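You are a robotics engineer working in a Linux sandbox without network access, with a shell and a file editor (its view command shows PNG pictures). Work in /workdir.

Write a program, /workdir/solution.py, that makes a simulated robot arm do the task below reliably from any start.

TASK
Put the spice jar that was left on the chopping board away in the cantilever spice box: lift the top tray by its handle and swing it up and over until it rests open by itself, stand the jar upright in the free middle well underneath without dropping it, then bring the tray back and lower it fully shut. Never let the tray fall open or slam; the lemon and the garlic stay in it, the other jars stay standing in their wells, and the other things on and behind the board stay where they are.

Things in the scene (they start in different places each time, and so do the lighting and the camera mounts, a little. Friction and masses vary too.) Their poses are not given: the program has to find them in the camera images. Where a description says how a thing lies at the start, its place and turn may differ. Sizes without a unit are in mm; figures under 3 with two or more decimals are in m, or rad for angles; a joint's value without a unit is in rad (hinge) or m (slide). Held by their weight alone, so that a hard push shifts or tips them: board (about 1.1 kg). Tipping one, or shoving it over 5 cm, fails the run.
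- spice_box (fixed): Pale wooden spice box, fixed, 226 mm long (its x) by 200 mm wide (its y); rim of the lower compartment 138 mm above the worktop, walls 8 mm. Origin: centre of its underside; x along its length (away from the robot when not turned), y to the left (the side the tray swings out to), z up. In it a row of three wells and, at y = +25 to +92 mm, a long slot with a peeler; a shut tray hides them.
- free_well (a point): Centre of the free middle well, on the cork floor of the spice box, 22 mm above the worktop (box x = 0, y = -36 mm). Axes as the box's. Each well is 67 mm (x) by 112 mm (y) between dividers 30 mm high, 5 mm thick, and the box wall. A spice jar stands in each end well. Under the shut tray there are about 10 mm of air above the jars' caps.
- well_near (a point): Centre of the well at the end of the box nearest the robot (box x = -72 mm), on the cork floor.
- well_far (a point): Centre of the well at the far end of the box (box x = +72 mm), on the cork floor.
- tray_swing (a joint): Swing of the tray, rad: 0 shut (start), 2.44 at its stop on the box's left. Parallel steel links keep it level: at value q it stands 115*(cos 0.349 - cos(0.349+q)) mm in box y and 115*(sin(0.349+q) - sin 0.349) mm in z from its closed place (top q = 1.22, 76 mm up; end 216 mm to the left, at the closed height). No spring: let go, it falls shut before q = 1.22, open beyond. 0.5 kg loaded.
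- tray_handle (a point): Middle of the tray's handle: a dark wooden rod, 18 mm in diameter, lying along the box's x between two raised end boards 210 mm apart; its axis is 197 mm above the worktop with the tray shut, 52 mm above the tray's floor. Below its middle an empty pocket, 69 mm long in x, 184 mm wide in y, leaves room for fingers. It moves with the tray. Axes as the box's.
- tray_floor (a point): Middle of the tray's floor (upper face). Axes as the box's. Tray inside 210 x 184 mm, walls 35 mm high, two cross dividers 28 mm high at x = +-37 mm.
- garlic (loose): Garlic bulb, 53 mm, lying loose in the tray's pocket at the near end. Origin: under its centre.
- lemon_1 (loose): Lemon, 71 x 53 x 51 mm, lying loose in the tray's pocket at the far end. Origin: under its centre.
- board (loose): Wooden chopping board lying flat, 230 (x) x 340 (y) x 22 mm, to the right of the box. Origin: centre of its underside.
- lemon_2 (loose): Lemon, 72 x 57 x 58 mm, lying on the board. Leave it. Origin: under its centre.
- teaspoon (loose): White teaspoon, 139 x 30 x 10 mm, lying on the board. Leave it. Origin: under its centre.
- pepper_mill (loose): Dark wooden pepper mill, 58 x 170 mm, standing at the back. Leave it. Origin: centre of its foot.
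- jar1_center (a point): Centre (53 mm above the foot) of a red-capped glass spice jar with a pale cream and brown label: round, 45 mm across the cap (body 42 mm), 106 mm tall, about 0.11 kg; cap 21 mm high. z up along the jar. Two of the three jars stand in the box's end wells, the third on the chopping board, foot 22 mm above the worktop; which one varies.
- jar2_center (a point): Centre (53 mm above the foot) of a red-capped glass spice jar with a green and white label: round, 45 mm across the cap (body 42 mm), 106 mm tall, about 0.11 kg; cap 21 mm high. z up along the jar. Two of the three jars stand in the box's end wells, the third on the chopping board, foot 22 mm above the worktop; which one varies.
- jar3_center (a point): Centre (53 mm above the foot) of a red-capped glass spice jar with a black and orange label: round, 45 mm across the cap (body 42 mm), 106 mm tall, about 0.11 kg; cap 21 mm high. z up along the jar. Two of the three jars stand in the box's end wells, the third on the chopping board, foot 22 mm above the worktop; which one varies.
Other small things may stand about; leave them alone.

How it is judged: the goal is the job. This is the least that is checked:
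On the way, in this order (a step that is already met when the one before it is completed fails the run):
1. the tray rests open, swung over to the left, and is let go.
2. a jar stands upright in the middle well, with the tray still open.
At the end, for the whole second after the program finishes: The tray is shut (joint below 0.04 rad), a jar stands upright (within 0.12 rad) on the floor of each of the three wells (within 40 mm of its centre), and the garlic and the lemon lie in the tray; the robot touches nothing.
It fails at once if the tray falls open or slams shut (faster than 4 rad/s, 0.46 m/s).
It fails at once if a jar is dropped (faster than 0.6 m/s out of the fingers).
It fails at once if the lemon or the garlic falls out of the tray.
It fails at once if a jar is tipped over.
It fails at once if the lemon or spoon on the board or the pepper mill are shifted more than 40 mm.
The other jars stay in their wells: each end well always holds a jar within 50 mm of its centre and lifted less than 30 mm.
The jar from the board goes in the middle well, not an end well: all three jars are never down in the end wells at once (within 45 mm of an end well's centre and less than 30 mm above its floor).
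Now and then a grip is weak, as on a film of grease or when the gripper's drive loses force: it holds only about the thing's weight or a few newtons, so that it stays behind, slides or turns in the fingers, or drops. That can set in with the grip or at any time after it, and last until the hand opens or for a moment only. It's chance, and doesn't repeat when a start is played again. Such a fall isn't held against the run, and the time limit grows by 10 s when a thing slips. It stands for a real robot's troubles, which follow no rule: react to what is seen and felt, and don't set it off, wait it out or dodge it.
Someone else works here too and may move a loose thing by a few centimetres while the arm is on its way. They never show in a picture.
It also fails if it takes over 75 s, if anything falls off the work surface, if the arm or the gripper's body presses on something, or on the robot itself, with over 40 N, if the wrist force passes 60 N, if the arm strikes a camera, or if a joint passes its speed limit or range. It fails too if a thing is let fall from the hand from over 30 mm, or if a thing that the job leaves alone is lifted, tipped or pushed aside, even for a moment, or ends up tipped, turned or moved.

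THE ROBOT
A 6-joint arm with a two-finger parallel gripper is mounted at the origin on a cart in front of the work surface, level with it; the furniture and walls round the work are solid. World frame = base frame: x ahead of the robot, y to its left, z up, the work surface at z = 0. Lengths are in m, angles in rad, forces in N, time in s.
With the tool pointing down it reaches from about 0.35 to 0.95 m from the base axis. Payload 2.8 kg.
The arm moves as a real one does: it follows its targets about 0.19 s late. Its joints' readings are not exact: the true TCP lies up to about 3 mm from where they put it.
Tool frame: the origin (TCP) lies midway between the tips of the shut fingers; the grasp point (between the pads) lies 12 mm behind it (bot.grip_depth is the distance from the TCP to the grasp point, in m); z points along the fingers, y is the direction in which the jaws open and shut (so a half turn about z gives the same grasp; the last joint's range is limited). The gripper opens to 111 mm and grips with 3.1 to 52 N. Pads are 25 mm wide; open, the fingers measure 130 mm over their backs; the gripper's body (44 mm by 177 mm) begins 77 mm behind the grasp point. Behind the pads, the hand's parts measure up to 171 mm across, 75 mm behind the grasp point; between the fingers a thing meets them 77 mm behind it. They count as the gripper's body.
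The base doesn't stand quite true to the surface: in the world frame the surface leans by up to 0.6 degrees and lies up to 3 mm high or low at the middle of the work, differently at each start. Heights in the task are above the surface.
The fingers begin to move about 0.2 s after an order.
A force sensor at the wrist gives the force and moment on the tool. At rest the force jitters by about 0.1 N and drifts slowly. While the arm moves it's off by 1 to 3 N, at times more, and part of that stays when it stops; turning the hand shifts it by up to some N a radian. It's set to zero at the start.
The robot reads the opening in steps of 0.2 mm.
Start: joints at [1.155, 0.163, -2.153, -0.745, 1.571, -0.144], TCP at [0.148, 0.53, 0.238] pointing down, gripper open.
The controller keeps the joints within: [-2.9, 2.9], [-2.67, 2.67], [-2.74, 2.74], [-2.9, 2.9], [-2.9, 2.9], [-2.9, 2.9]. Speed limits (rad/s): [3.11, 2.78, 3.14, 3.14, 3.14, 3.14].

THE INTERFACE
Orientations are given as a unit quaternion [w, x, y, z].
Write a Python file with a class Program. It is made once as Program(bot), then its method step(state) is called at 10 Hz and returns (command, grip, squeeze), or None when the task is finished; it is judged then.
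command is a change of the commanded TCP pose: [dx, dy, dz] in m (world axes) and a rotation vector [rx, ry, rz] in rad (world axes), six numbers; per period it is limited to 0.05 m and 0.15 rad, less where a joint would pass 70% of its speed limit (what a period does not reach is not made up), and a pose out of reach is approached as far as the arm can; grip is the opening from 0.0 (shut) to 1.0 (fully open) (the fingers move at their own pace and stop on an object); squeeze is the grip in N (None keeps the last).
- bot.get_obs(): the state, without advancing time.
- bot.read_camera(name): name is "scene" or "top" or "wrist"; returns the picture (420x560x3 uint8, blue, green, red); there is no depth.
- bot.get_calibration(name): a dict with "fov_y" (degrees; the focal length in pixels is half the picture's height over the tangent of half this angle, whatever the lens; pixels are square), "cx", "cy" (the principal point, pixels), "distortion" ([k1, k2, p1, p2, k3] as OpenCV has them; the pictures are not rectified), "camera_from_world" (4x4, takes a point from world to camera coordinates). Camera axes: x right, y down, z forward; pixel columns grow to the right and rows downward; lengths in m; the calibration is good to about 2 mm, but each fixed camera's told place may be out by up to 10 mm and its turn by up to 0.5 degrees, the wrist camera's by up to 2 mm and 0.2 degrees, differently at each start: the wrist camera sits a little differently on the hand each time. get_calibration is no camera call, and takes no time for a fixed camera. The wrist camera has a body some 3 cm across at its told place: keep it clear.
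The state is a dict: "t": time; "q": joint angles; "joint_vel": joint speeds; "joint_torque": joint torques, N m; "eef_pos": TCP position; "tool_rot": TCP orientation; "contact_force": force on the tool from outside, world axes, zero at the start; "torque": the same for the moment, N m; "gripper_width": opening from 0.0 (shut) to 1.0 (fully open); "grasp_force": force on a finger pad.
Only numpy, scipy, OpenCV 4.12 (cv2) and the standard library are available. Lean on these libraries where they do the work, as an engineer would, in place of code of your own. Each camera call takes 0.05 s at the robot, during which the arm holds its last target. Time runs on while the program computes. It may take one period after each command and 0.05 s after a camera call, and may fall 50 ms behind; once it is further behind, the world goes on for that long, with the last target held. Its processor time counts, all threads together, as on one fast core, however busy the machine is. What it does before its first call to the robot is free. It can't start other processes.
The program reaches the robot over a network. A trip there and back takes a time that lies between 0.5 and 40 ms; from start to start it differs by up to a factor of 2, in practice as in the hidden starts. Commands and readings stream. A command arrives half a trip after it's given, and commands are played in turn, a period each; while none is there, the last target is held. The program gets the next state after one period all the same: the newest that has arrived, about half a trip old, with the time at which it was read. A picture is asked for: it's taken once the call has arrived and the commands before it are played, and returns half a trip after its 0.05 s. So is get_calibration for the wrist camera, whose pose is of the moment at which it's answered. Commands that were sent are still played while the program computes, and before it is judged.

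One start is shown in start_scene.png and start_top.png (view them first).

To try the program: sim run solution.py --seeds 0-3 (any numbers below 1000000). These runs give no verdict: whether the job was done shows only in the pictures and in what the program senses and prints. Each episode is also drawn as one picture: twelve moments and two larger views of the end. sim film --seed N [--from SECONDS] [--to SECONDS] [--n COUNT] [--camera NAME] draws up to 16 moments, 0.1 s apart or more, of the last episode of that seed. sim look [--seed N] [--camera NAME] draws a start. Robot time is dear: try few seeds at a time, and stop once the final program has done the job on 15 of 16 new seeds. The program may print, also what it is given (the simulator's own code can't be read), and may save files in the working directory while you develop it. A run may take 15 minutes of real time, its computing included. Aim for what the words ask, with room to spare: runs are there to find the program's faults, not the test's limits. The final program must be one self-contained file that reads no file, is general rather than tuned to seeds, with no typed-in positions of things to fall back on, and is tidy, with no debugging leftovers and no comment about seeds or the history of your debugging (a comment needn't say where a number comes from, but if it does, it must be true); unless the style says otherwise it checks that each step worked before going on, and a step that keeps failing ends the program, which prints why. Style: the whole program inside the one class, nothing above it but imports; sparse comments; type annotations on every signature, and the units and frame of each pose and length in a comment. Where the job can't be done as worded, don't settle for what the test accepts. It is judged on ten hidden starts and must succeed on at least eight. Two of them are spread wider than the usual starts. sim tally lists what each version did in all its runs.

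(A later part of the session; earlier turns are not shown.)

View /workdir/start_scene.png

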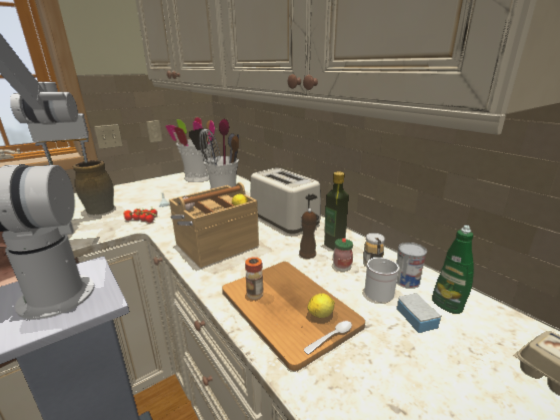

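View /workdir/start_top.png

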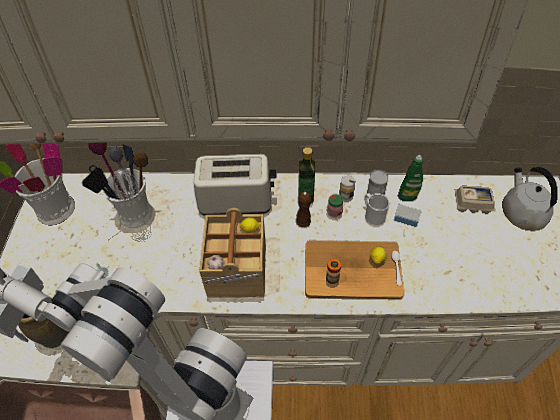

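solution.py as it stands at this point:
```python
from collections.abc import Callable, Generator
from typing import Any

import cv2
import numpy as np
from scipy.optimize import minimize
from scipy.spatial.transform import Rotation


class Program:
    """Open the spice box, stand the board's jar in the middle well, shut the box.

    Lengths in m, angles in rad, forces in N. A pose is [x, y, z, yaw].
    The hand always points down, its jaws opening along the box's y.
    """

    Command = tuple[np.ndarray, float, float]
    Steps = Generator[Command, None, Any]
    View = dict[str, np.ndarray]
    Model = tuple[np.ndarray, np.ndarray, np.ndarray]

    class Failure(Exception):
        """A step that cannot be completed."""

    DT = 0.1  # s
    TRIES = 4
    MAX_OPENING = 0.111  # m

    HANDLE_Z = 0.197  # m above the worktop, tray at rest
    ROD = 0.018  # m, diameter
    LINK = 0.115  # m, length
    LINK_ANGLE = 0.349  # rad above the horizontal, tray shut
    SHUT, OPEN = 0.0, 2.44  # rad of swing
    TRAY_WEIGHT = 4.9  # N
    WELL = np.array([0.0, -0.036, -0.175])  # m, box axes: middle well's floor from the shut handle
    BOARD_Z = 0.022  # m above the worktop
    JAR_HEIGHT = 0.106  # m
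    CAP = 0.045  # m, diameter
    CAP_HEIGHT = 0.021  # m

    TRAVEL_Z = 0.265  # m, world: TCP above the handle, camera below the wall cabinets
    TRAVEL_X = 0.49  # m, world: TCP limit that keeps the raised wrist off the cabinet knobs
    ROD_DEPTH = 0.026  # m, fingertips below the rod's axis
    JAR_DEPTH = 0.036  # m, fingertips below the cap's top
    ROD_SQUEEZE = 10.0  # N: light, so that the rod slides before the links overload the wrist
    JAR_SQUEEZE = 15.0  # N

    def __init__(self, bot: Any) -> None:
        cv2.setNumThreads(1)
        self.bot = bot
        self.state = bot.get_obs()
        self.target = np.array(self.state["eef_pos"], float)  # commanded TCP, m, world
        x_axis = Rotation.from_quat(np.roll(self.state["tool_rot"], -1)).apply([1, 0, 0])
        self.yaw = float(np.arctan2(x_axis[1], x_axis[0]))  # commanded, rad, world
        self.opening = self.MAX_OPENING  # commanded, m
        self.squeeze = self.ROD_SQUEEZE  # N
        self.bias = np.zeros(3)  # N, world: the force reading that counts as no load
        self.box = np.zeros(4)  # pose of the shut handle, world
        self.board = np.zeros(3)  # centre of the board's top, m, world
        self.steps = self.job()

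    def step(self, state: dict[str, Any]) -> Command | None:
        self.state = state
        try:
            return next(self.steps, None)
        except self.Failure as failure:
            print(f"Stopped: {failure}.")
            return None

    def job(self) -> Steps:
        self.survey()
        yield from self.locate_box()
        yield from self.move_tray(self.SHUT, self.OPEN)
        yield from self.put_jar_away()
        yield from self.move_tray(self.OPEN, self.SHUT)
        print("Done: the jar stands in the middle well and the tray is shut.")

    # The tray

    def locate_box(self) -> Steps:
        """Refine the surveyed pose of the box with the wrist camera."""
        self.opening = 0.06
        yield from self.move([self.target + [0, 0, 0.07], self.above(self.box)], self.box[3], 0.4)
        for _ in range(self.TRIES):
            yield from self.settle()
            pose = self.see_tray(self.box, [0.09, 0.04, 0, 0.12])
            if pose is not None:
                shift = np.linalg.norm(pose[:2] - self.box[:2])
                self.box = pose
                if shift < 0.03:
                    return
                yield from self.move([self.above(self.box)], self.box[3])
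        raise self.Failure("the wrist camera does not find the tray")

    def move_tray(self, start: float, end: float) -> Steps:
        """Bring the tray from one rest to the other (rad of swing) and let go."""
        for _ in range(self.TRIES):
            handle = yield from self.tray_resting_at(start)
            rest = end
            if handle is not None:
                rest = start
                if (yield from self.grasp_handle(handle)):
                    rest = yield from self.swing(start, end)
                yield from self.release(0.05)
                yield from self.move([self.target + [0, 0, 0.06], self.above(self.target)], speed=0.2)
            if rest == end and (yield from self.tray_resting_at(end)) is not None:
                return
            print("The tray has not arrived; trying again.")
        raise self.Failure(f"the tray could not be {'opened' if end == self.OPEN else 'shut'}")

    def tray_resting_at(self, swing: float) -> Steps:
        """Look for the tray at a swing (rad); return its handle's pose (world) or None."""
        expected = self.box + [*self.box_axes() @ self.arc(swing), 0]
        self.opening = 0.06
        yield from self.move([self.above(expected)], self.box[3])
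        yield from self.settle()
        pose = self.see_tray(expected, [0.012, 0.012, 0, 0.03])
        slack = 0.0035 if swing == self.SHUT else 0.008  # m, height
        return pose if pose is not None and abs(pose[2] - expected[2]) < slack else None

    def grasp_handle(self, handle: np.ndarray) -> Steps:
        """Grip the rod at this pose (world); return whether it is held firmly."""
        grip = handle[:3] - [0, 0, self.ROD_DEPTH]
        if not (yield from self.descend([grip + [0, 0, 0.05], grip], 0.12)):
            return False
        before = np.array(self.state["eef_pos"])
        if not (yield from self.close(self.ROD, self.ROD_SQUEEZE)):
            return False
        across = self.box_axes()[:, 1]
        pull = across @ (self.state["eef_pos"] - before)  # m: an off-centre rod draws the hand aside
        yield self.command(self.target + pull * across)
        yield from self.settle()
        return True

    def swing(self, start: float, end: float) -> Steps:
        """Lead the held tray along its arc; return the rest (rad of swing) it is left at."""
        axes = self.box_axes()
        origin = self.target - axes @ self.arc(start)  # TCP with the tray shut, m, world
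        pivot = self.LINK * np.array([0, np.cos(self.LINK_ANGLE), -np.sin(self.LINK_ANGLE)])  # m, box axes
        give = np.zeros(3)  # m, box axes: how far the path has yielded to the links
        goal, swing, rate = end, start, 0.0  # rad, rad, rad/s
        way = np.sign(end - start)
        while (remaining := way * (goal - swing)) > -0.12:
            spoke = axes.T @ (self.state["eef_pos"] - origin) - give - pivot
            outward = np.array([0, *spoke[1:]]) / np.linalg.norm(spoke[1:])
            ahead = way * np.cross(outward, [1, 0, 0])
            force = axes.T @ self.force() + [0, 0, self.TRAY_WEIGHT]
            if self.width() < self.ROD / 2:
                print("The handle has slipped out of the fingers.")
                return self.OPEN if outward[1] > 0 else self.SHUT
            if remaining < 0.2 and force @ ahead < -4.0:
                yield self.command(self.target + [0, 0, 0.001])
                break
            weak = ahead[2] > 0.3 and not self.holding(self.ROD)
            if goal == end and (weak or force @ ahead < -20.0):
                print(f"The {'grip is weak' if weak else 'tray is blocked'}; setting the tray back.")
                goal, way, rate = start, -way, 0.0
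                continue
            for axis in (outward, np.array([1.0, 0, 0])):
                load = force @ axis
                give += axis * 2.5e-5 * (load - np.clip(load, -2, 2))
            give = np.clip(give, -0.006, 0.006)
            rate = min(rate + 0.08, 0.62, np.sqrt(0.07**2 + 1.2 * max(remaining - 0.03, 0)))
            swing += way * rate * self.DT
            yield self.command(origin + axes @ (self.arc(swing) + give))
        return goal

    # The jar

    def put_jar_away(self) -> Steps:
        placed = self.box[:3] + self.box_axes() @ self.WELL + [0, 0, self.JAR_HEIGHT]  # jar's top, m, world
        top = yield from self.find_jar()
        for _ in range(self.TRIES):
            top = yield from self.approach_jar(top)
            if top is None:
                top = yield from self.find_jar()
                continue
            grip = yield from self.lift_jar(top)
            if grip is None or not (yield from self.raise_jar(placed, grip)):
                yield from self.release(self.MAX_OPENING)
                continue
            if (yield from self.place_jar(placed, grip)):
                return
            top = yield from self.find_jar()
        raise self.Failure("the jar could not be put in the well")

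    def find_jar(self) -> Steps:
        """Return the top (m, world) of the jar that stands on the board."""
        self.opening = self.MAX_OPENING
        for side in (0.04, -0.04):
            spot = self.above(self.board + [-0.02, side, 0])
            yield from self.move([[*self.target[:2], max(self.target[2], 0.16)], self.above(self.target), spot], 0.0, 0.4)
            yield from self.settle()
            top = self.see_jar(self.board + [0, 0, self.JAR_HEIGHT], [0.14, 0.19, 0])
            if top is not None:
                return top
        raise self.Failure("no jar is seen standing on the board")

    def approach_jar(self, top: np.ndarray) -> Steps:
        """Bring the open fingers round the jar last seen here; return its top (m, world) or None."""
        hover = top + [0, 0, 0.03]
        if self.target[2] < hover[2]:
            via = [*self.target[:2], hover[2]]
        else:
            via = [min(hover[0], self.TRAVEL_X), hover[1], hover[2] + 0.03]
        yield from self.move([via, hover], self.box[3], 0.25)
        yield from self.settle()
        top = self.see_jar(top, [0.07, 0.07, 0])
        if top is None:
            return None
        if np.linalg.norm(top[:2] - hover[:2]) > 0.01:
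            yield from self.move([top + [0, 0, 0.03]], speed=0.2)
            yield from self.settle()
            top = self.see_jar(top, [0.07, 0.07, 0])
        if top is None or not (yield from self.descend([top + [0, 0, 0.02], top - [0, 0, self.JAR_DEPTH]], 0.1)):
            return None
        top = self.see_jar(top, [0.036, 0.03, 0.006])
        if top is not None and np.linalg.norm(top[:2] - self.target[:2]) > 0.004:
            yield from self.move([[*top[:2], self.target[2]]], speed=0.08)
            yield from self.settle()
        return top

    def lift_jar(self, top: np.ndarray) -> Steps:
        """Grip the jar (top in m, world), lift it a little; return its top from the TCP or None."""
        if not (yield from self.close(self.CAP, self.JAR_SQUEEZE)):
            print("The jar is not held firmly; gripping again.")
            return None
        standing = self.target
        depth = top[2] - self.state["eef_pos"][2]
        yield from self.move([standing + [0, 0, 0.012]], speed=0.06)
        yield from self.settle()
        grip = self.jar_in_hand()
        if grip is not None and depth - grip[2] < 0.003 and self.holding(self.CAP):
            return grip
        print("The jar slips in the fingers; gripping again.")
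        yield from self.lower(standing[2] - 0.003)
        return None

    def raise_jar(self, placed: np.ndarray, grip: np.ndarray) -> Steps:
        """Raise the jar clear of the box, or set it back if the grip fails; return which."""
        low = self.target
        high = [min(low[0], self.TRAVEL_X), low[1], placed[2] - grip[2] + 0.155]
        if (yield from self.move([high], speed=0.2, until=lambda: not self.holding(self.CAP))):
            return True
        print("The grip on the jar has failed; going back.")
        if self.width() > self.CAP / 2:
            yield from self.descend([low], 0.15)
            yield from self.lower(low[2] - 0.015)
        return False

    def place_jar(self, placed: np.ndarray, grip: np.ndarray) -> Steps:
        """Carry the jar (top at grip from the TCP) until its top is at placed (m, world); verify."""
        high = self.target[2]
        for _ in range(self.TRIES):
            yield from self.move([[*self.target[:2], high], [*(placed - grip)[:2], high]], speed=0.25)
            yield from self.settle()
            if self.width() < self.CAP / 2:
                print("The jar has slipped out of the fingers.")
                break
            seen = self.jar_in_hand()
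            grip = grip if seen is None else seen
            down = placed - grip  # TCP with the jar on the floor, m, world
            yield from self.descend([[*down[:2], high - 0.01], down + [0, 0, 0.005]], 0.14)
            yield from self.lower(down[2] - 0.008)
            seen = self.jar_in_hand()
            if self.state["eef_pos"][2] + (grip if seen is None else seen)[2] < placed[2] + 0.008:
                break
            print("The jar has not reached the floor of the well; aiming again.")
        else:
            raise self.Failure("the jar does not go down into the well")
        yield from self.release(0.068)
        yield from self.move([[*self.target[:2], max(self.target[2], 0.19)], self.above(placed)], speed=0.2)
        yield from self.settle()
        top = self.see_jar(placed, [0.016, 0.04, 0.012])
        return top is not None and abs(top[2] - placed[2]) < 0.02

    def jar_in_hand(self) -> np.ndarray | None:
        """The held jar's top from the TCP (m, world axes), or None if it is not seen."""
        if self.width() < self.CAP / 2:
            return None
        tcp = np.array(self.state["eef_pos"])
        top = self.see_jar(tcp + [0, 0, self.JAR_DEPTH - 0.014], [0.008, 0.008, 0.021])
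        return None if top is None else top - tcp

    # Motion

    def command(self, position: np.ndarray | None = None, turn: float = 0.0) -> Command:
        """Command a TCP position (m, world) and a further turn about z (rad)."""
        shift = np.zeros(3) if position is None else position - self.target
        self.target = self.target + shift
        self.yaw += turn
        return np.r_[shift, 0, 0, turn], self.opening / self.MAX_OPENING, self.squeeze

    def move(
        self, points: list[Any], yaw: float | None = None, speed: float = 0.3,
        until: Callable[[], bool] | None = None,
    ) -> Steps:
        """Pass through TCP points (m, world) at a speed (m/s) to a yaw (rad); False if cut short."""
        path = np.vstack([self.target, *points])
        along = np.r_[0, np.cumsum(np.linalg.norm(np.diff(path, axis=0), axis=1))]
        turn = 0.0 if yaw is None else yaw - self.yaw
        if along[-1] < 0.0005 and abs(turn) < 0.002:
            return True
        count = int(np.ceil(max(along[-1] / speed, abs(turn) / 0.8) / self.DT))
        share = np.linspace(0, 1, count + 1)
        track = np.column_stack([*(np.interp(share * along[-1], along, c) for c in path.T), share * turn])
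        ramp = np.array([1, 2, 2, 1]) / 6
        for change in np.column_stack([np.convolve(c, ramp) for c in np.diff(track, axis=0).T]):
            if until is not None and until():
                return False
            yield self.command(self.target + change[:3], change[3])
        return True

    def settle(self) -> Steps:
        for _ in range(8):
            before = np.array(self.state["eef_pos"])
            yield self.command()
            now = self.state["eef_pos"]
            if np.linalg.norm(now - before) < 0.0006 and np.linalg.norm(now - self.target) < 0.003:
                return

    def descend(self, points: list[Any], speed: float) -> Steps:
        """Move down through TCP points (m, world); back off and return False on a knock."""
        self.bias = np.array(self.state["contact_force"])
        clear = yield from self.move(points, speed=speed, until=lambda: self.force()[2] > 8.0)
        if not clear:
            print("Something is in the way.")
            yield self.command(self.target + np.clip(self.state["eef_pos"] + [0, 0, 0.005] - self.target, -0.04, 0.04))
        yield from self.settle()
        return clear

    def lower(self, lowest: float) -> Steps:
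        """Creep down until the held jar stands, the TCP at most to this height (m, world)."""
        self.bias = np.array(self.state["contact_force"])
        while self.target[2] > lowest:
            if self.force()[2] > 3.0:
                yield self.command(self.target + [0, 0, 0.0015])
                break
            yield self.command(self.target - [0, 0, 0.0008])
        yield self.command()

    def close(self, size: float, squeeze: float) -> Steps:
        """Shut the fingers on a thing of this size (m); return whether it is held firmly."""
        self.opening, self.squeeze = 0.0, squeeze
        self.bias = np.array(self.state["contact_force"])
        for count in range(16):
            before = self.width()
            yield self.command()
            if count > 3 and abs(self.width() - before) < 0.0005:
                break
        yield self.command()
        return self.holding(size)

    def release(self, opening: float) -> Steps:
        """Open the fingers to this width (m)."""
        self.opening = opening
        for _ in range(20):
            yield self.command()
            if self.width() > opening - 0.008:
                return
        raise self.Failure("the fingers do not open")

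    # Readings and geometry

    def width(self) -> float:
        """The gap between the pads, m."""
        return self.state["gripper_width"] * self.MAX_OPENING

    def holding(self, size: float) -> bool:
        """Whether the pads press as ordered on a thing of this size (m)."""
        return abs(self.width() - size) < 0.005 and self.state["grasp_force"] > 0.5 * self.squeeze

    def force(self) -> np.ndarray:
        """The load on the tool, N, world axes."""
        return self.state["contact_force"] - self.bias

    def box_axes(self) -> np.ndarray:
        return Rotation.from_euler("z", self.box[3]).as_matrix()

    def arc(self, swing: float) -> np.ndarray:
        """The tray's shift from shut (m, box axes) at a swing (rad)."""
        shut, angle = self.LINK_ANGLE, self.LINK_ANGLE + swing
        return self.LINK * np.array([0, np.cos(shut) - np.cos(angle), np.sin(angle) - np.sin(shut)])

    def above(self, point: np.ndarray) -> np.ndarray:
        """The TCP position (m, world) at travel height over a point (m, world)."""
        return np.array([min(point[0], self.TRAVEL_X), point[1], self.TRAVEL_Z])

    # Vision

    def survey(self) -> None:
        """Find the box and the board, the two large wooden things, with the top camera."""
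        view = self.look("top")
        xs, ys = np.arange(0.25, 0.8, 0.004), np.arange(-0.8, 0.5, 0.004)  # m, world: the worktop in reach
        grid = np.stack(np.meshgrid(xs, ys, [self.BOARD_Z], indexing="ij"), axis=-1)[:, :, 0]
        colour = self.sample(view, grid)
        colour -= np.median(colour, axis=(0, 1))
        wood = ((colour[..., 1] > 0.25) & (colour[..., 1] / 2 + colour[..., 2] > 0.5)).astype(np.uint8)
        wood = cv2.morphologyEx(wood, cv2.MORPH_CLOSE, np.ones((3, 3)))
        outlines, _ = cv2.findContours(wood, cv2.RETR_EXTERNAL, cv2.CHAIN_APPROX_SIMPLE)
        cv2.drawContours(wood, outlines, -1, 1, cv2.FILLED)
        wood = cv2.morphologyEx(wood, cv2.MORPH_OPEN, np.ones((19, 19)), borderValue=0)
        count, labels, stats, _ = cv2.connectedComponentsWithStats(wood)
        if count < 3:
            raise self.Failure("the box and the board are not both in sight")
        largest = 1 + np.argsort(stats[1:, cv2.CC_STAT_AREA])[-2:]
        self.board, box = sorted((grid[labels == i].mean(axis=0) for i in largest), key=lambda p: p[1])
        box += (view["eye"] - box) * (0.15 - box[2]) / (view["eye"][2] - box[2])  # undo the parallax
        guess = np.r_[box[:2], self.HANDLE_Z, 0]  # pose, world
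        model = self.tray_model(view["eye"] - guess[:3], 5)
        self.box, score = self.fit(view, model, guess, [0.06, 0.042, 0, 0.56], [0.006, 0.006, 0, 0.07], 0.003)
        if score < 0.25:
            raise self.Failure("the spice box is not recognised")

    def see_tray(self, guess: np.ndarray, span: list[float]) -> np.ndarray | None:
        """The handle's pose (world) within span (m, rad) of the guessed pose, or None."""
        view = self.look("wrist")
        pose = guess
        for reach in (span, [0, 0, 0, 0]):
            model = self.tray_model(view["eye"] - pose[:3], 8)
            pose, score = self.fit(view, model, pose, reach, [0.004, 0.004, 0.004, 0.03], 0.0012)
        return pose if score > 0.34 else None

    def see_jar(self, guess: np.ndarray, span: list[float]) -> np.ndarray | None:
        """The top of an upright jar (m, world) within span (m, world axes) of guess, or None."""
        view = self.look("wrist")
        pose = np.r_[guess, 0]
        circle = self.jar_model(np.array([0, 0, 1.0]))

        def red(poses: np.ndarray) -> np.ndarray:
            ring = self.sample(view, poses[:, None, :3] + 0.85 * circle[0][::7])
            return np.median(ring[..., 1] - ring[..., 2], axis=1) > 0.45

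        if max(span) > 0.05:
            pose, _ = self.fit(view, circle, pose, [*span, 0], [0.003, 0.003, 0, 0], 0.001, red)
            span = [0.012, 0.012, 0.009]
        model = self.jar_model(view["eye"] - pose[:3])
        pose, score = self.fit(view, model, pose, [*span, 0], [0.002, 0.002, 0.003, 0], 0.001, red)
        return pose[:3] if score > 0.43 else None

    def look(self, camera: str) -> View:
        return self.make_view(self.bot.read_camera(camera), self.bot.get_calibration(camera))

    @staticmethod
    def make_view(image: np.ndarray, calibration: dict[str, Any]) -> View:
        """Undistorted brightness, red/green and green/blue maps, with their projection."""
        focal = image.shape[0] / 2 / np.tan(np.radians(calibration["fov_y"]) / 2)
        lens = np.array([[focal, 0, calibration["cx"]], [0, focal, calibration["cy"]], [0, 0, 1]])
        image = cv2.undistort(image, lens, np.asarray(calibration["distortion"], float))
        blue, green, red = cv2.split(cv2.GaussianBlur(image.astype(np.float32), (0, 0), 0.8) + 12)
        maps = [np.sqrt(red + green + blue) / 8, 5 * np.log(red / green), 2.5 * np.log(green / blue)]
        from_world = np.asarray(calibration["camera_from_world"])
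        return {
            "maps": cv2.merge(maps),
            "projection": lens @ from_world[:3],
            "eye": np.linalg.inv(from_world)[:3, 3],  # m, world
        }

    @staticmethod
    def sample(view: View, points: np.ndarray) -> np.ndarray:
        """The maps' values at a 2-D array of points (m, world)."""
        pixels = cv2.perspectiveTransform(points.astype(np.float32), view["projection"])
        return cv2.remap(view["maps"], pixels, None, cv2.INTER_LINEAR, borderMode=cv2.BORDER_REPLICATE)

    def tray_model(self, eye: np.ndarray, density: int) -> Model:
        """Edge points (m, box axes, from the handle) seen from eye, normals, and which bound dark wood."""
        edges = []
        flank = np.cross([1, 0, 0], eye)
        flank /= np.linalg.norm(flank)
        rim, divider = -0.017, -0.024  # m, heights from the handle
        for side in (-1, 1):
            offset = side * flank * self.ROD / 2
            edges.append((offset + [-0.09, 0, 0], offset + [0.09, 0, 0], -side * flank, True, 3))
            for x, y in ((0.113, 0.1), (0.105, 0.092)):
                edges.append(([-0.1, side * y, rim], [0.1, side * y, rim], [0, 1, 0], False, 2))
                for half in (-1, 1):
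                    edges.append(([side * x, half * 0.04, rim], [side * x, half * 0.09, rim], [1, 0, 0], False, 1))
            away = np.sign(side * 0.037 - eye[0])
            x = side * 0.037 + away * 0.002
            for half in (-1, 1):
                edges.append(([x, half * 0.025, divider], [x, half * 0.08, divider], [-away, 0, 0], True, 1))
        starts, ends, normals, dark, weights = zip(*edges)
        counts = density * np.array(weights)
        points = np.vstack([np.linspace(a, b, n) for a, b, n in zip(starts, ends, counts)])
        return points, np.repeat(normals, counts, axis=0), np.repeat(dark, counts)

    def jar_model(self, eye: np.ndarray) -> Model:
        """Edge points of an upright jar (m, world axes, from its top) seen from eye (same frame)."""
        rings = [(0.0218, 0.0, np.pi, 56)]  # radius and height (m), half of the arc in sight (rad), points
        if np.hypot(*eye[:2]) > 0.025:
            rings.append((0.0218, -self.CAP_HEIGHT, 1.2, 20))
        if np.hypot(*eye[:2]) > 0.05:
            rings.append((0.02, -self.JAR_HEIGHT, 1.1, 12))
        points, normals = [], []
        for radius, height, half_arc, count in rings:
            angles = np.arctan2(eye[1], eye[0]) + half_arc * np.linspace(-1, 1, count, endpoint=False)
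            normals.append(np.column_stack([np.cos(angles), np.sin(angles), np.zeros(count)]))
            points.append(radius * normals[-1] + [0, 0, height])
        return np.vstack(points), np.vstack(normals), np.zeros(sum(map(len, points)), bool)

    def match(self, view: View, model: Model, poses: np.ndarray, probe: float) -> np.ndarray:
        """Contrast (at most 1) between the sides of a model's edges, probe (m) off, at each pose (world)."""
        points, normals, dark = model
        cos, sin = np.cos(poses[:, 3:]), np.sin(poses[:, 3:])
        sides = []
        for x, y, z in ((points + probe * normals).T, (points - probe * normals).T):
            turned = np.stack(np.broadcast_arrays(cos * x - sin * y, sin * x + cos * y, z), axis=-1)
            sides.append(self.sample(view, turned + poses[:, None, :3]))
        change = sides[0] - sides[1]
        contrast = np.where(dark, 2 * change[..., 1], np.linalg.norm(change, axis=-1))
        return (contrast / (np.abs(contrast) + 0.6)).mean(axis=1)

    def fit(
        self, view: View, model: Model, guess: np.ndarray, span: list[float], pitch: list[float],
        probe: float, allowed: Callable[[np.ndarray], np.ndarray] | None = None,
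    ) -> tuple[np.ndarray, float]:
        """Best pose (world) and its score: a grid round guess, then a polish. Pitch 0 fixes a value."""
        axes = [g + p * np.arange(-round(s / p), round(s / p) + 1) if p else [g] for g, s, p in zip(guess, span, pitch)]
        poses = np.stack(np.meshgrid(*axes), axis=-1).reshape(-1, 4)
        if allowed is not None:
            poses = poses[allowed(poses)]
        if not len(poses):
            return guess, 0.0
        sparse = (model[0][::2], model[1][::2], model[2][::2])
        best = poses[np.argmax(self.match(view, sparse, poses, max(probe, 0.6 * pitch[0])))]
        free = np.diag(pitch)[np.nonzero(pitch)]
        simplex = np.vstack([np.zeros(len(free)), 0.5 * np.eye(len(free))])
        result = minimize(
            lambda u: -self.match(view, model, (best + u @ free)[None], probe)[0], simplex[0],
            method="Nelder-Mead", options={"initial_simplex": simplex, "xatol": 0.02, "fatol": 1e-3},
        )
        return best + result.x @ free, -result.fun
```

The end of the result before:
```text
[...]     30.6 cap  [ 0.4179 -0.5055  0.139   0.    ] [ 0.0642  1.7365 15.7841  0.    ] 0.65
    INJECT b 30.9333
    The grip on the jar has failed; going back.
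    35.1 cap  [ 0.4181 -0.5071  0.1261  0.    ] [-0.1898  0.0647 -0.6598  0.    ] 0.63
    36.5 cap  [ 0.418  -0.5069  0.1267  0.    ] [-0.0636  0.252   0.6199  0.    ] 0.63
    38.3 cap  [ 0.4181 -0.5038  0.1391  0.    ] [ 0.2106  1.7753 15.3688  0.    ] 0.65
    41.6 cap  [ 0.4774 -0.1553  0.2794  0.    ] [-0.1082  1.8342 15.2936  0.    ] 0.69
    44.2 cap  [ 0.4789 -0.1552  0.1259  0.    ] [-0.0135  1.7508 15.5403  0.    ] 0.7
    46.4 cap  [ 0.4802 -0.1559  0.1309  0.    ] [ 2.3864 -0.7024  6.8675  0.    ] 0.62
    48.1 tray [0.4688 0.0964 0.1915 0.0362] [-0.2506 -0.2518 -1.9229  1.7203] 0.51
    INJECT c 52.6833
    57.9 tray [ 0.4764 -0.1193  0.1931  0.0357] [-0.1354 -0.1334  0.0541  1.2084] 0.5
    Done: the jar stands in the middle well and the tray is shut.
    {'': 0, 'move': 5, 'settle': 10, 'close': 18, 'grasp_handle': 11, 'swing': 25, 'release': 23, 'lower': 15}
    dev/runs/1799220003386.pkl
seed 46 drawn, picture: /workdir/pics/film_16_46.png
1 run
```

```bash
cd /workdir; python3 - <<'E'
s=open('solution.py').read()
def r(a,b):
    global s
    assert s.count(a)==1,a; s=s.replace(a,b)
r("force @ ahead < -4.0:","force @ ahead < -5.0 - 40.0 * max(remaining, 0):")
r("JAR_SQUEEZE = 15.0","JAR_SQUEEZE = 13.0")
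r("""                yield from self.release(self.MAX_OPENING)
""","""                yield from self.release(self.opening_for(top))
""")
r("""        if np.linalg.norm(top[:2] - hover[:2]) > 0.01:
""","""        self.opening = self.opening_for(top)
        if np.linalg.norm(top[:2] - hover[:2]) > 0.01:
""")
r("""        hover = top + [0, 0, 0.03]
""","""        self.opening = self.opening_for(top)
        hover = top + [0, 0, 0.03]
""")
r("""    def lift_jar(""","""    def opening_for(self, top: np.ndarray) -> float:
        \"\"\"The widest opening (m) round a jar here (m, world) that keeps the fingers off the box.\"\"\"
        gap = self.box_axes()[:, 1] @ (self.box[:3] - top) - 0.1  # m, jar's axis to the box's side
        return float(np.clip(2 * (gap - 0.022), 0.06, self.MAX_OPENING))

    def lift_jar(""")
r("""        low = self.target
        high = [min(low[0], self.TRAVEL_X), low[1], placed[2] - grip[2] + 0.155]
        if (yield from self.move([high], speed""","""        low = self.target
        clear = low + [0, 0, 0.06]  # TCP with the jar above the things on the board, m, world
        high = [min(low[0], self.TRAVEL_X), low[1], placed[2] - grip[2] + 0.155]
        if (yield from self.move([clear, high], speed""")
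r('''"""Raise the jar clear of the box, or set it back if the grip fails; return which."""''','''"""Raise the jar above the box's rim, or set it back and return False if the grip fails."""''')
r("self.descend([low], 0.15)","self.descend([[*low[:2], min(self.target[2], clear[2])], low], 0.12)")
r("""down + [0, 0, 0.005]], 0.14)""","""down + [0, 0, 0.005]], 0.12)""")
r("""            if self.state["eef_pos"][2] + (grip if seen is None else seen)[2] < placed[2] + 0.008:
""","""            above_floor = self.state["eef_pos"][2] + (grip if seen is None else seen)[2] - placed[2]  # m
            if above_floor < 0.01 or self.width() < self.CAP / 2:
""")
r('''back off and return False on a knock."""
        self.bias = np.array(self.state["contact_force"])
        clear = yield from self.move(points, speed=speed, until=lambda: self.force()[2] > 8.0)
        if not clear:
            print("Something is in the way.")
''','''back off and return False on a knock or a loss."""
        self.bias = np.array(self.state["contact_force"])
        narrowest = self.width() - 0.006 if self.opening == 0 else 0.0  # m
        clear = yield from self.move(points, speed=speed, until=lambda: self.force()[2] > 8 or self.width() < narrowest)
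        if not clear:
            print("The descent was interrupted.")
''')
r("        while self.target[2] > lowest:\n","        while self.target[2] > lowest and self.width() > self.CAP / 2:\n")
open('solution.py','w').write(s)
E
awk 'length>120' solution.py; sim run solution.py --seeds 1000-1003
```

```text
            yield from self.move([[*self.target[:2], max(self.target[2], 0.16)], self.above(self.target), spot], 0.0, 0.4)
seed 1000: ran (43.26 s, 0.38 s of it while the program computed)
  peaks (forces smoothed over 0.04 s; joint_speed as a share of its limit): {'wrist_N': 25.68, 'joint_speed': 0.29}
  printed:
    Done: the jar stands in the middle well and the tray is shut.
seed 1001: ran (43.05 s, 0.37 s of it while the program computed)
  peaks (forces smoothed over 0.04 s; joint_speed as a share of its limit): {'wrist_N': 24.44, 'joint_speed': 0.32}
  printed:
    Done: the jar stands in the middle well and the tray is shut.
seed 1002: ran (43.13 s, 0.43 s of it while the program computed)
  peaks (forces smoothed over 0.04 s; joint_speed as a share of its limit): {'wrist_N': 21.35, 'joint_speed': 0.3}
  printed:
    Done: the jar stands in the middle well and the tray is shut.
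seed 1003: ran (43.57 s, 0.29 s of it while the program computed)
  peaks (forces smoothed over 0.04 s; joint_speed as a share of its limit): {'wrist_N': 22.37, 'joint_speed': 0.31}
  printed:
    Done: the jar stands in the middle well and the tray is shut.
seed 1000 drawn, picture: /workdir/pics/film_20_1000.png
seed 1001 drawn, picture: /workdir/pics/film_20_1001.png
seed 1002 drawn, picture: /workdir/pics/film_20_1002.png
seed 1003 drawn, picture: /workdir/pics/film_20_1003.png
4 run
```

```bash
cd /workdir; python3 - <<'E'
s=open('solution.py').read()
a="""            yield from self.move([[*self.target[:2], max(self.target[2], 0.16)], self.above(self.target), spot], 0.0, 0.4)
"""
assert a in s
s=s.replace(a,"""            clear = [*self.target[:2], max(self.target[2], 0.16)]  # TCP above the jars' caps, m, world
            yield from self.move([clear, self.above(self.target), spot], 0.0, 0.4)
""")
open('solution.py','w').write(s)
E
sim run solution.py --seeds 1004-1011
```

View /workdir/pics/film_20_1000.png

```text
seed 1004: ran (42.73 s, 0.23 s of it while the program computed)
  peaks (forces smoothed over 0.04 s; joint_speed as a share of its limit): {'wrist_N': 22.64, 'joint_speed': 0.3}
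  printed:
    Done: the jar stands in the middle well and the tray is shut.
seed 1005: ran (43.73 s, 0.36 s of it while the program computed)
  peaks (forces smoothed over 0.04 s; joint_speed as a share of its limit): {'wrist_N': 21.71, 'joint_speed': 0.3}
  printed:
    Done: the jar stands in the middle well and the tray is shut.
seed 1006: ran (43.16 s, 0.28 s of it while the program computed)
  peaks (forces smoothed over 0.04 s; joint_speed as a share of its limit): {'wrist_N': 28.65, 'joint_speed': 0.29}
  printed:
    Done: the jar stands in the middle well and the tray is shut.
seed 1007: ran (44.48 s, 0.3 s of it while the program computed)
  peaks (forces smoothed over 0.04 s; joint_speed as a share of its limit): {'wrist_N': 23.47, 'joint_speed': 0.32}
  printed:
    Done: the jar stands in the middle well and the tray is shut.
seed 1008: ran (43.25 s, 0.36 s of it while the program computed)
  peaks (forces smoothed over 0.04 s; joint_speed as a share of its limit): {'wrist_N': 23.63, 'joint_speed': 0.29}
  printed:
    Done: the jar stands in the middle well and the tray is shut.
seed 1009: ran (43.48 s, 0.5 s of it while the program computed)
  peaks (forces smoothed over 0.04 s; joint_speed as a share of its limit): {'wrist_N': 24.24, 'joint_speed': 0.29}
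  printed:
    Done: the jar stands in the middle well and the tray is shut.
seed 1010: ran (42.97 s, 0.19 s of it while the program computed)
  peaks (forces smoothed over 0.04 s; joint_speed as a share of its limit): {'wrist_N': 25.84, 'joint_speed': 0.29}
  printed:
    Done: the jar stands in the middle well and the tray is shut.
seed 1011: ran (43.48 s, 0.47 s of it while the program computed)
  peaks (forces smoothed over 0.04 s; joint_speed as a share of its limit): {'wrist_N': 22.89, 'joint_speed': 0.29}
  printed:
    Done: the jar stands in the middle well and the tray is shut.
seed 1004 drawn, picture: /workdir/pics/film_28_1004.png
seed 1005 drawn, picture: /workdir/pics/film_28_1005.png
seed 1006 drawn, picture: /workdir/pics/film_28_1006.png
seed 1007 drawn, picture: /workdir/pics/film_28_1007.png
seed 1008 drawn, picture: /workdir/pics/film_28_1008.png
seed 1009 drawn, picture: /workdir/pics/film_28_1009.png
seed 1010 drawn, picture: /workdir/pics/film_28_1010.png
seed 1011 drawn, picture: /workdir/pics/film_28_1011.png
8 run
```

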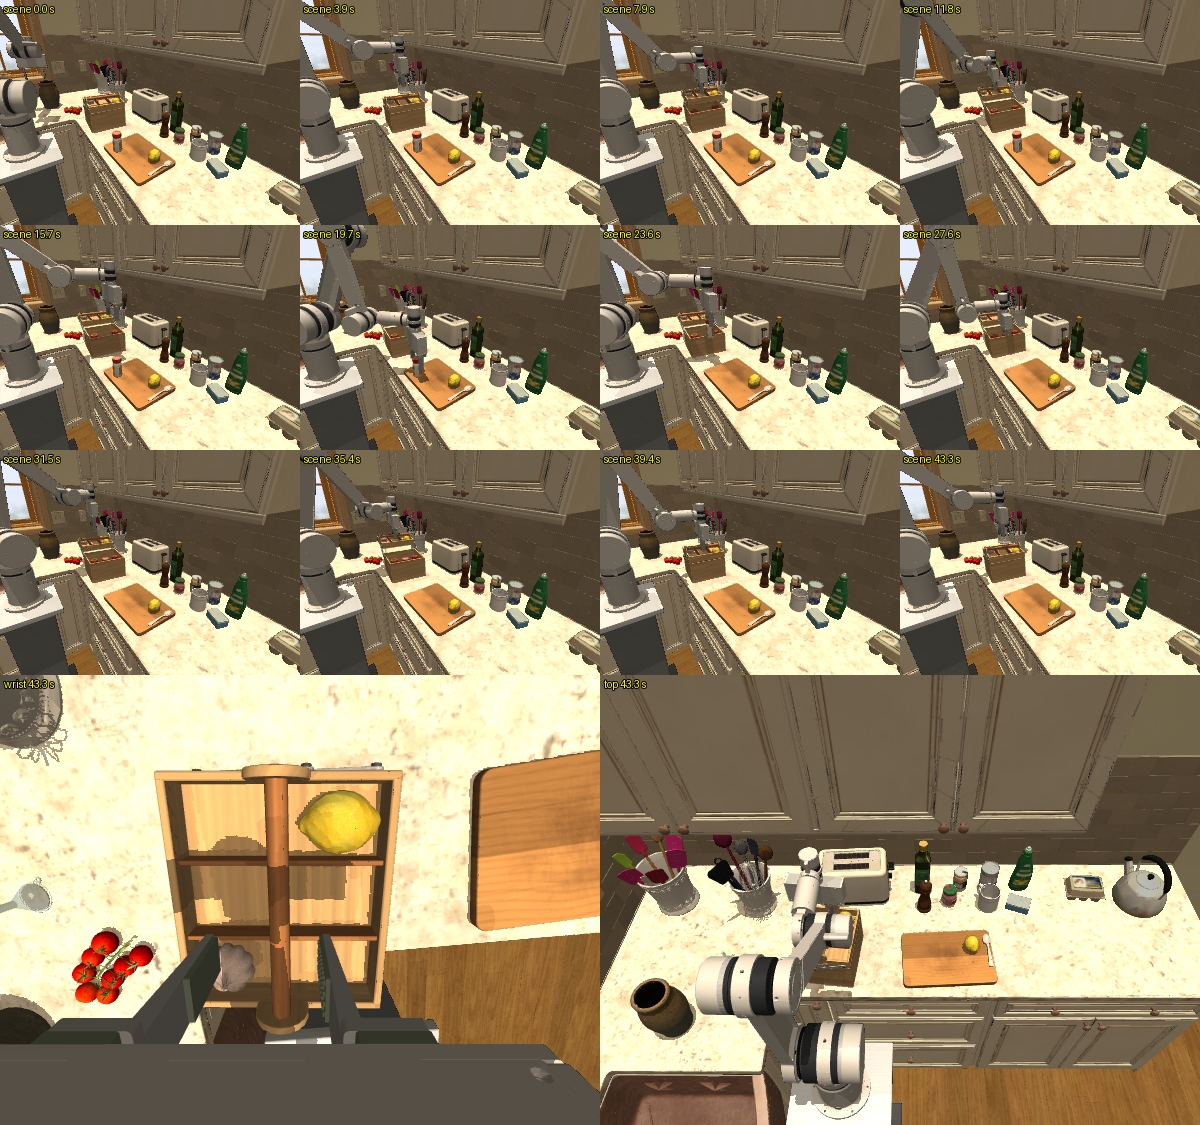

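```bash
cd /workdir; sim run solution.py --seeds 1012-1019 | grep -v printed; sim film --seed 1004 --from 29 --to 31.5 --n 4 --camera wrist
```

```text
seed 1012: ran (43.09 s, 0.52 s of it while the program computed)
  peaks (forces smoothed over 0.04 s; joint_speed as a share of its limit): {'wrist_N': 22.79, 'joint_speed': 0.3}
    Done: the jar stands in the middle well and the tray is shut.
seed 1013: ran (43.33 s, 0.33 s of it while the program computed)
  peaks (forces smoothed over 0.04 s; joint_speed as a share of its limit): {'wrist_N': 22.2, 'joint_speed': 0.32}
    Done: the jar stands in the middle well and the tray is shut.
seed 1014: ran (43.77 s, 0.28 s of it while the program computed)
  peaks (forces smoothed over 0.04 s; joint_speed as a share of its limit): {'wrist_N': 24.11, 'joint_speed': 0.31}
    Done: the jar stands in the middle well and the tray is shut.
seed 1015: ran (42.95 s, 0.25 s of it while the program computed)
  peaks (forces smoothed over 0.04 s; joint_speed as a share of its limit): {'wrist_N': 24.77, 'joint_speed': 0.31}
    Done: the jar stands in the middle well and the tray is shut.
seed 1016: ran (42.49 s, 0.11 s of it while the program computed)
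  peaks (forces smoothed over 0.04 s; joint_speed as a share of its limit): {'wrist_N': 24.01, 'joint_speed': 0.31}
    Done: the jar stands in the middle well and the tray is shut.
seed 1017: ran (43.63 s, 0.25 s of it while the program computed)
  peaks (forces smoothed over 0.04 s; joint_speed as a share of its limit): {'wrist_N': 24.08, 'joint_speed': 0.28}
    Done: the jar stands in the middle well and the tray is shut.
seed 1018: ran (43.58 s, 0.38 s of it while the program computed)
  peaks (forces smoothed over 0.04 s; joint_speed as a share of its limit): {'wrist_N': 22.66, 'joint_speed': 0.29}
    Done: the jar stands in the middle well and the tray is shut.
seed 1019: ran (49.58 s, 0.22 s of it while the program computed)
  peaks (forces smoothed over 0.04 s; joint_speed as a share of its limit): {'wrist_N': 23.03, 'joint_speed': 0.3}
    The jar slips in the fingers; gripping again.
    Done: the jar stands in the middle well and the tray is shut.
seed 1012 drawn, picture: /workdir/pics/film_36_1012.png
seed 1013 drawn, picture: /workdir/pics/film_36_1013.png
seed 1014 drawn, picture: /workdir/pics/film_36_1014.png
seed 1015 drawn, picture: /workdir/pics/film_36_1015.png
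seed 1016 drawn, picture: /workdir/pics/film_36_1016.png
seed 1017 drawn, picture: /workdir/pics/film_36_1017.png
seed 1018 drawn, picture: /workdir/pics/film_36_1018.png
seed 1019 drawn, picture: /workdir/pics/film_36_1019.png
8 run
picture: /workdir/pics/part_0_1004.png
```

```bash
cd /workdir; python3 - <<'E'
import subprocess,cv2,numpy as np,glob
W=[];E=[]
for s in range(1004,1020):
    t={1019:37.2,1007:31.6}.get(s,30.7)
    p=subprocess.run(f'sim film --seed {s} --from {t} --to {t+.1} --n 1 --camera wrist',shell=True,capture_output=True,text=True).stdout.split()[-1]
    a=cv2.imread(p); h=a.shape[0]; a=cv2.resize(a[:,:h*4//3],(440,330)); cv2.putText(a,str(s),(5,320),0,.8,(0,255,0),2); W.append(a)
    f=cv2.imread(glob.glob(f'pics/film_*_{s}.png')[0])
    E.append(np.hstack([np.vstack([f[75:200,70:260],f[525:650,970:1160]]),cv2.resize(f[700:1075,90:500],(273,250))]))
g=lambda I:np.vstack([np.hstack(I[i:i+4]) for i in range(0,16,4)])
cv2.imwrite('dev/a.png',g(W));cv2.imwrite('dev/b.png',g(E))
E
sim film --seed 1019 --from 19.5 --to 25.5 --n 12 --camera wrist | awk '{print $2}' | xargs -I{} cp {} dev/c.png; sim tally
```

View /workdir/dev/a.png

View /workdir/dev/b.png

View /workdir/dev/c.png

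```text
version 1, dev/p0.py: 2 runs, on seeds 0-1; peak wrist force 0 N, highest fall 0 mm, largest shift of a thing to be left alone 0 mm
version 2, dev/p1.py: 4 runs, on seeds 0-3; peak wrist force 1 N, highest fall 0 mm, largest shift of a thing to be left alone 0 mm
version 3, dev/dbg.py: 1 runs, on seeds 4; peak wrist force 52 N, highest fall 0 mm, largest shift of a thing to be left alone 0 mm
version 4, dev/dbg.py: 4 runs, on seeds 10-13; peak wrist force 31 N, highest fall 0 mm, largest shift of a thing to be left alone 0 mm
version 5, dev/dbg.py: 4 runs, on seeds 20,28,76,79; peak wrist force 35 N, highest fall 0 mm, largest shift of a thing to be left alone 0 mm
version 6, dev/dbg.py: 1 runs, on seeds 46; peak wrist force 25 N, highest fall 0 mm, largest shift of a thing to be left alone 0 mm
version 7, solution.py: 4 runs, on seeds 1000-1003; peak wrist force 26 N, highest fall 0 mm, largest shift of a thing to be left alone 0 mm
version 8, solution.py as it stands: 16 runs, on seeds 1004-1019; peak wrist force 29 N, highest fall 0 mm, largest shift of a thing to be left alone 0 mm
```

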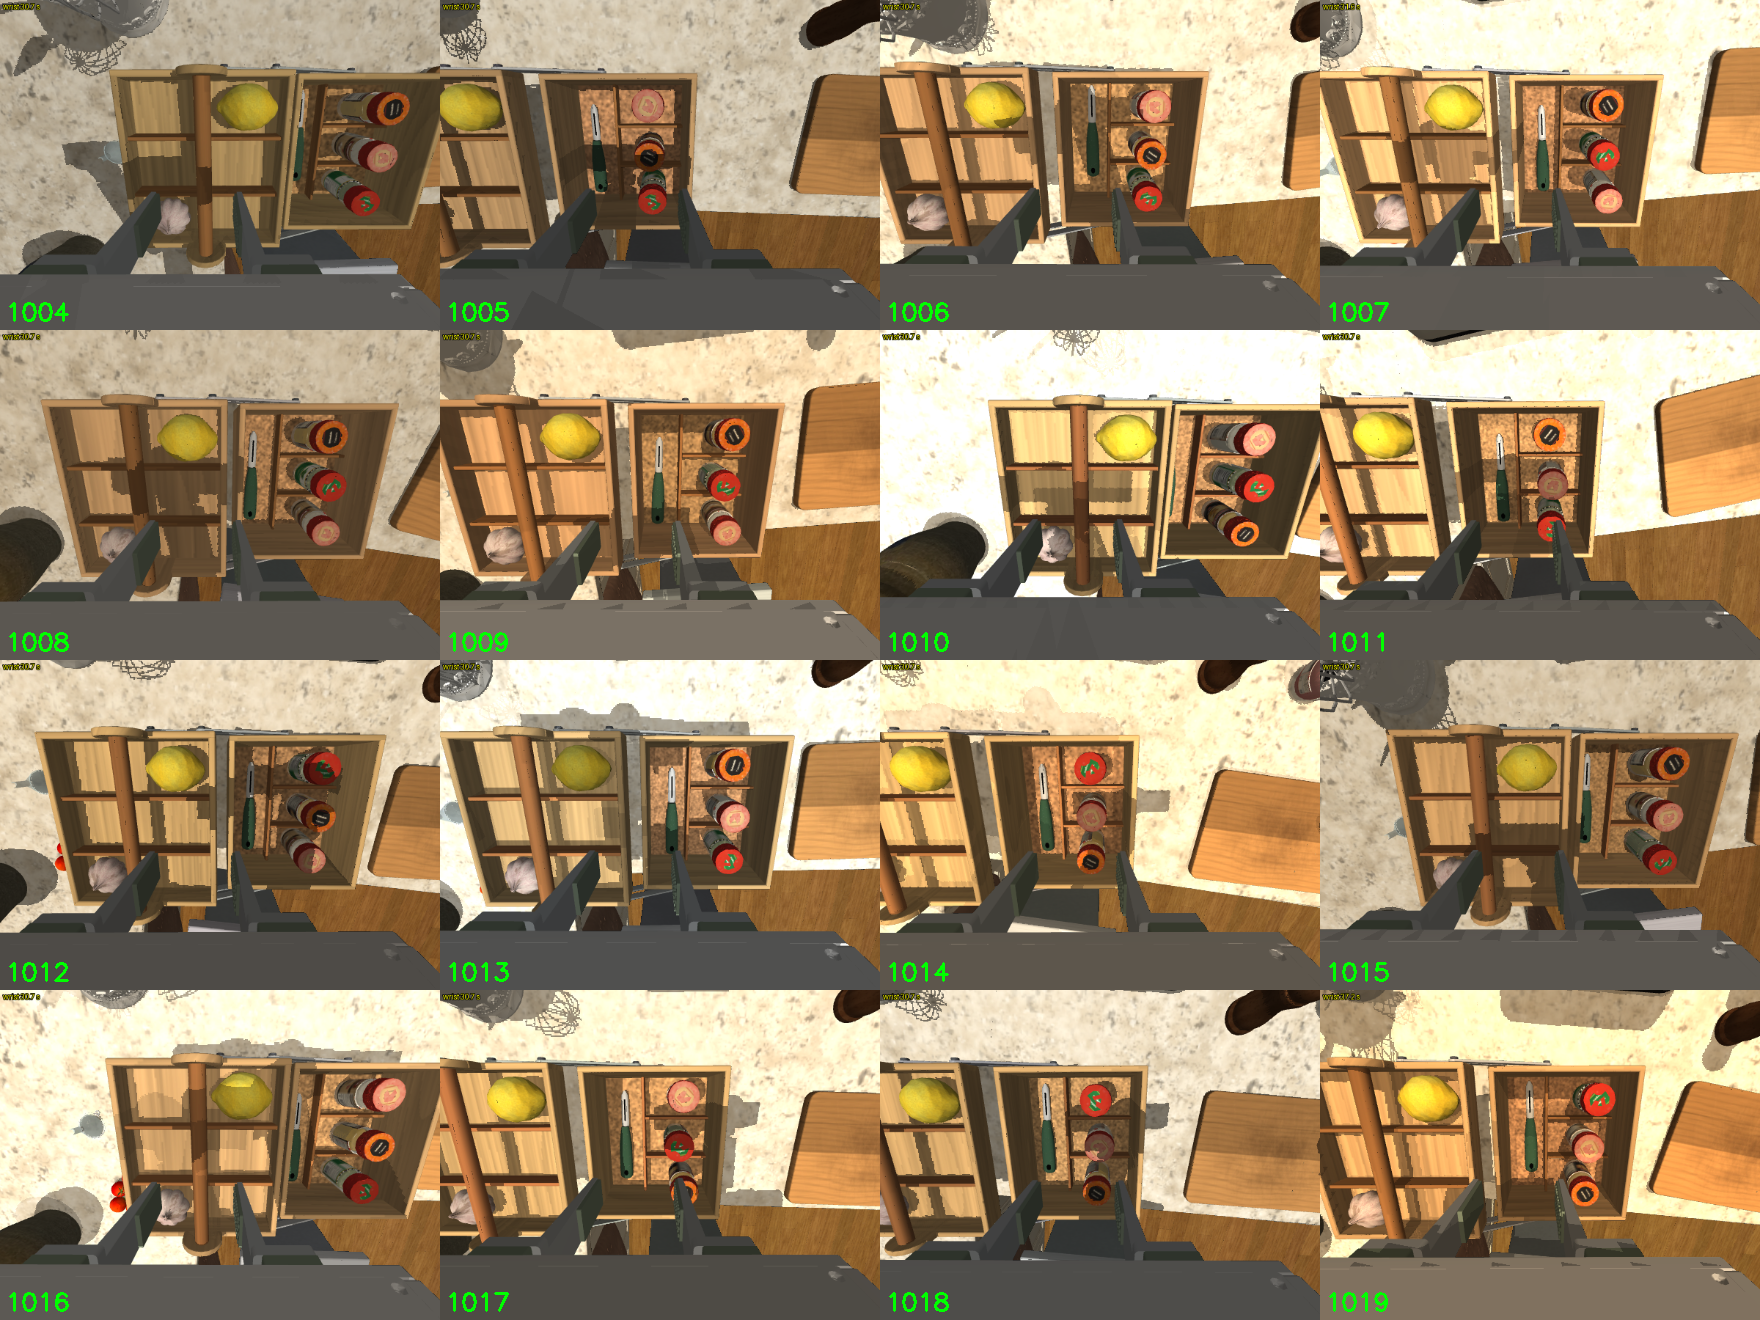

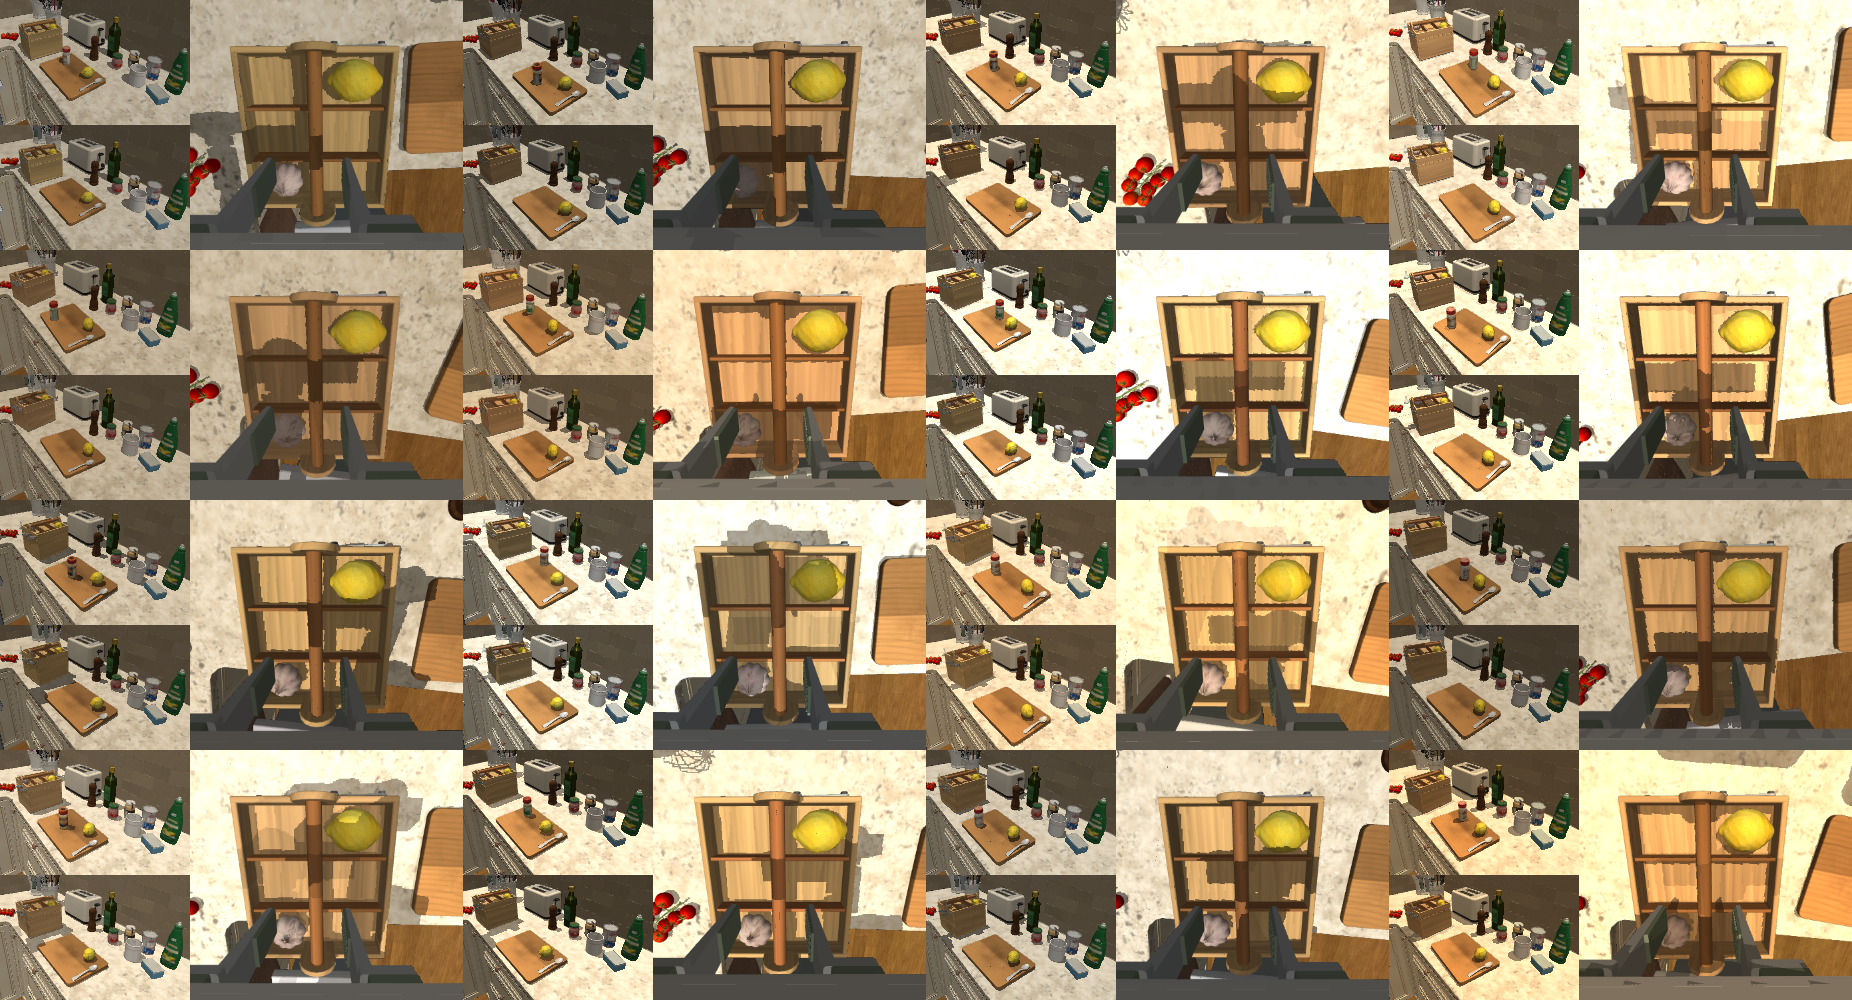

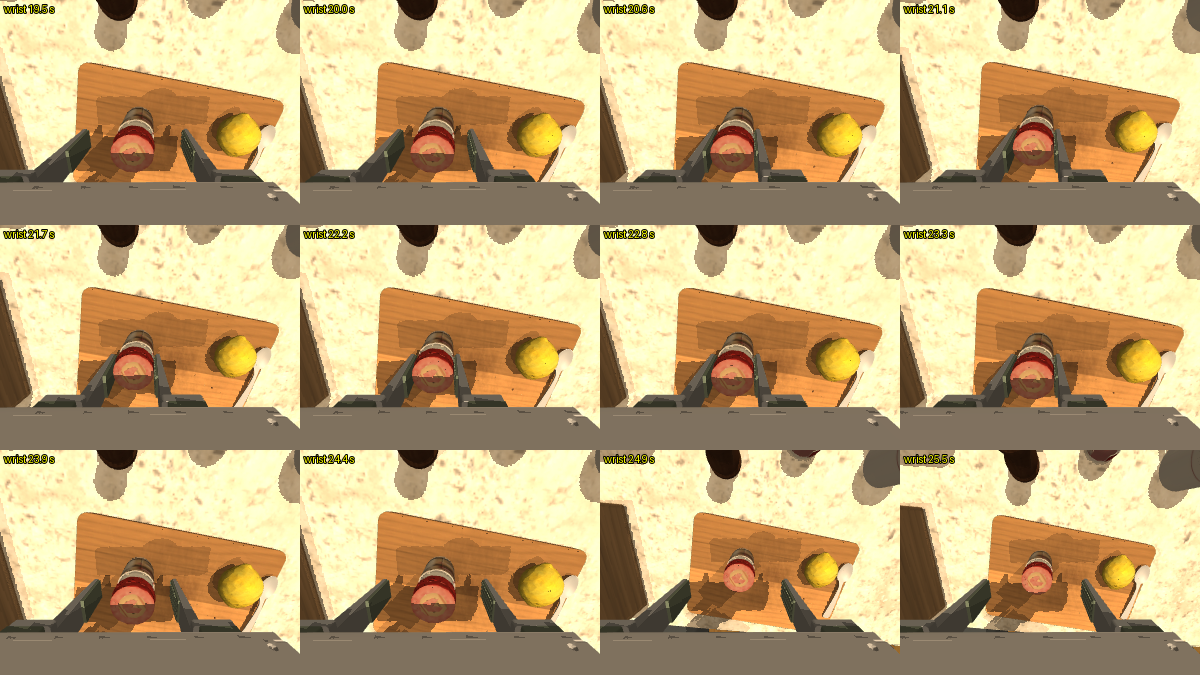

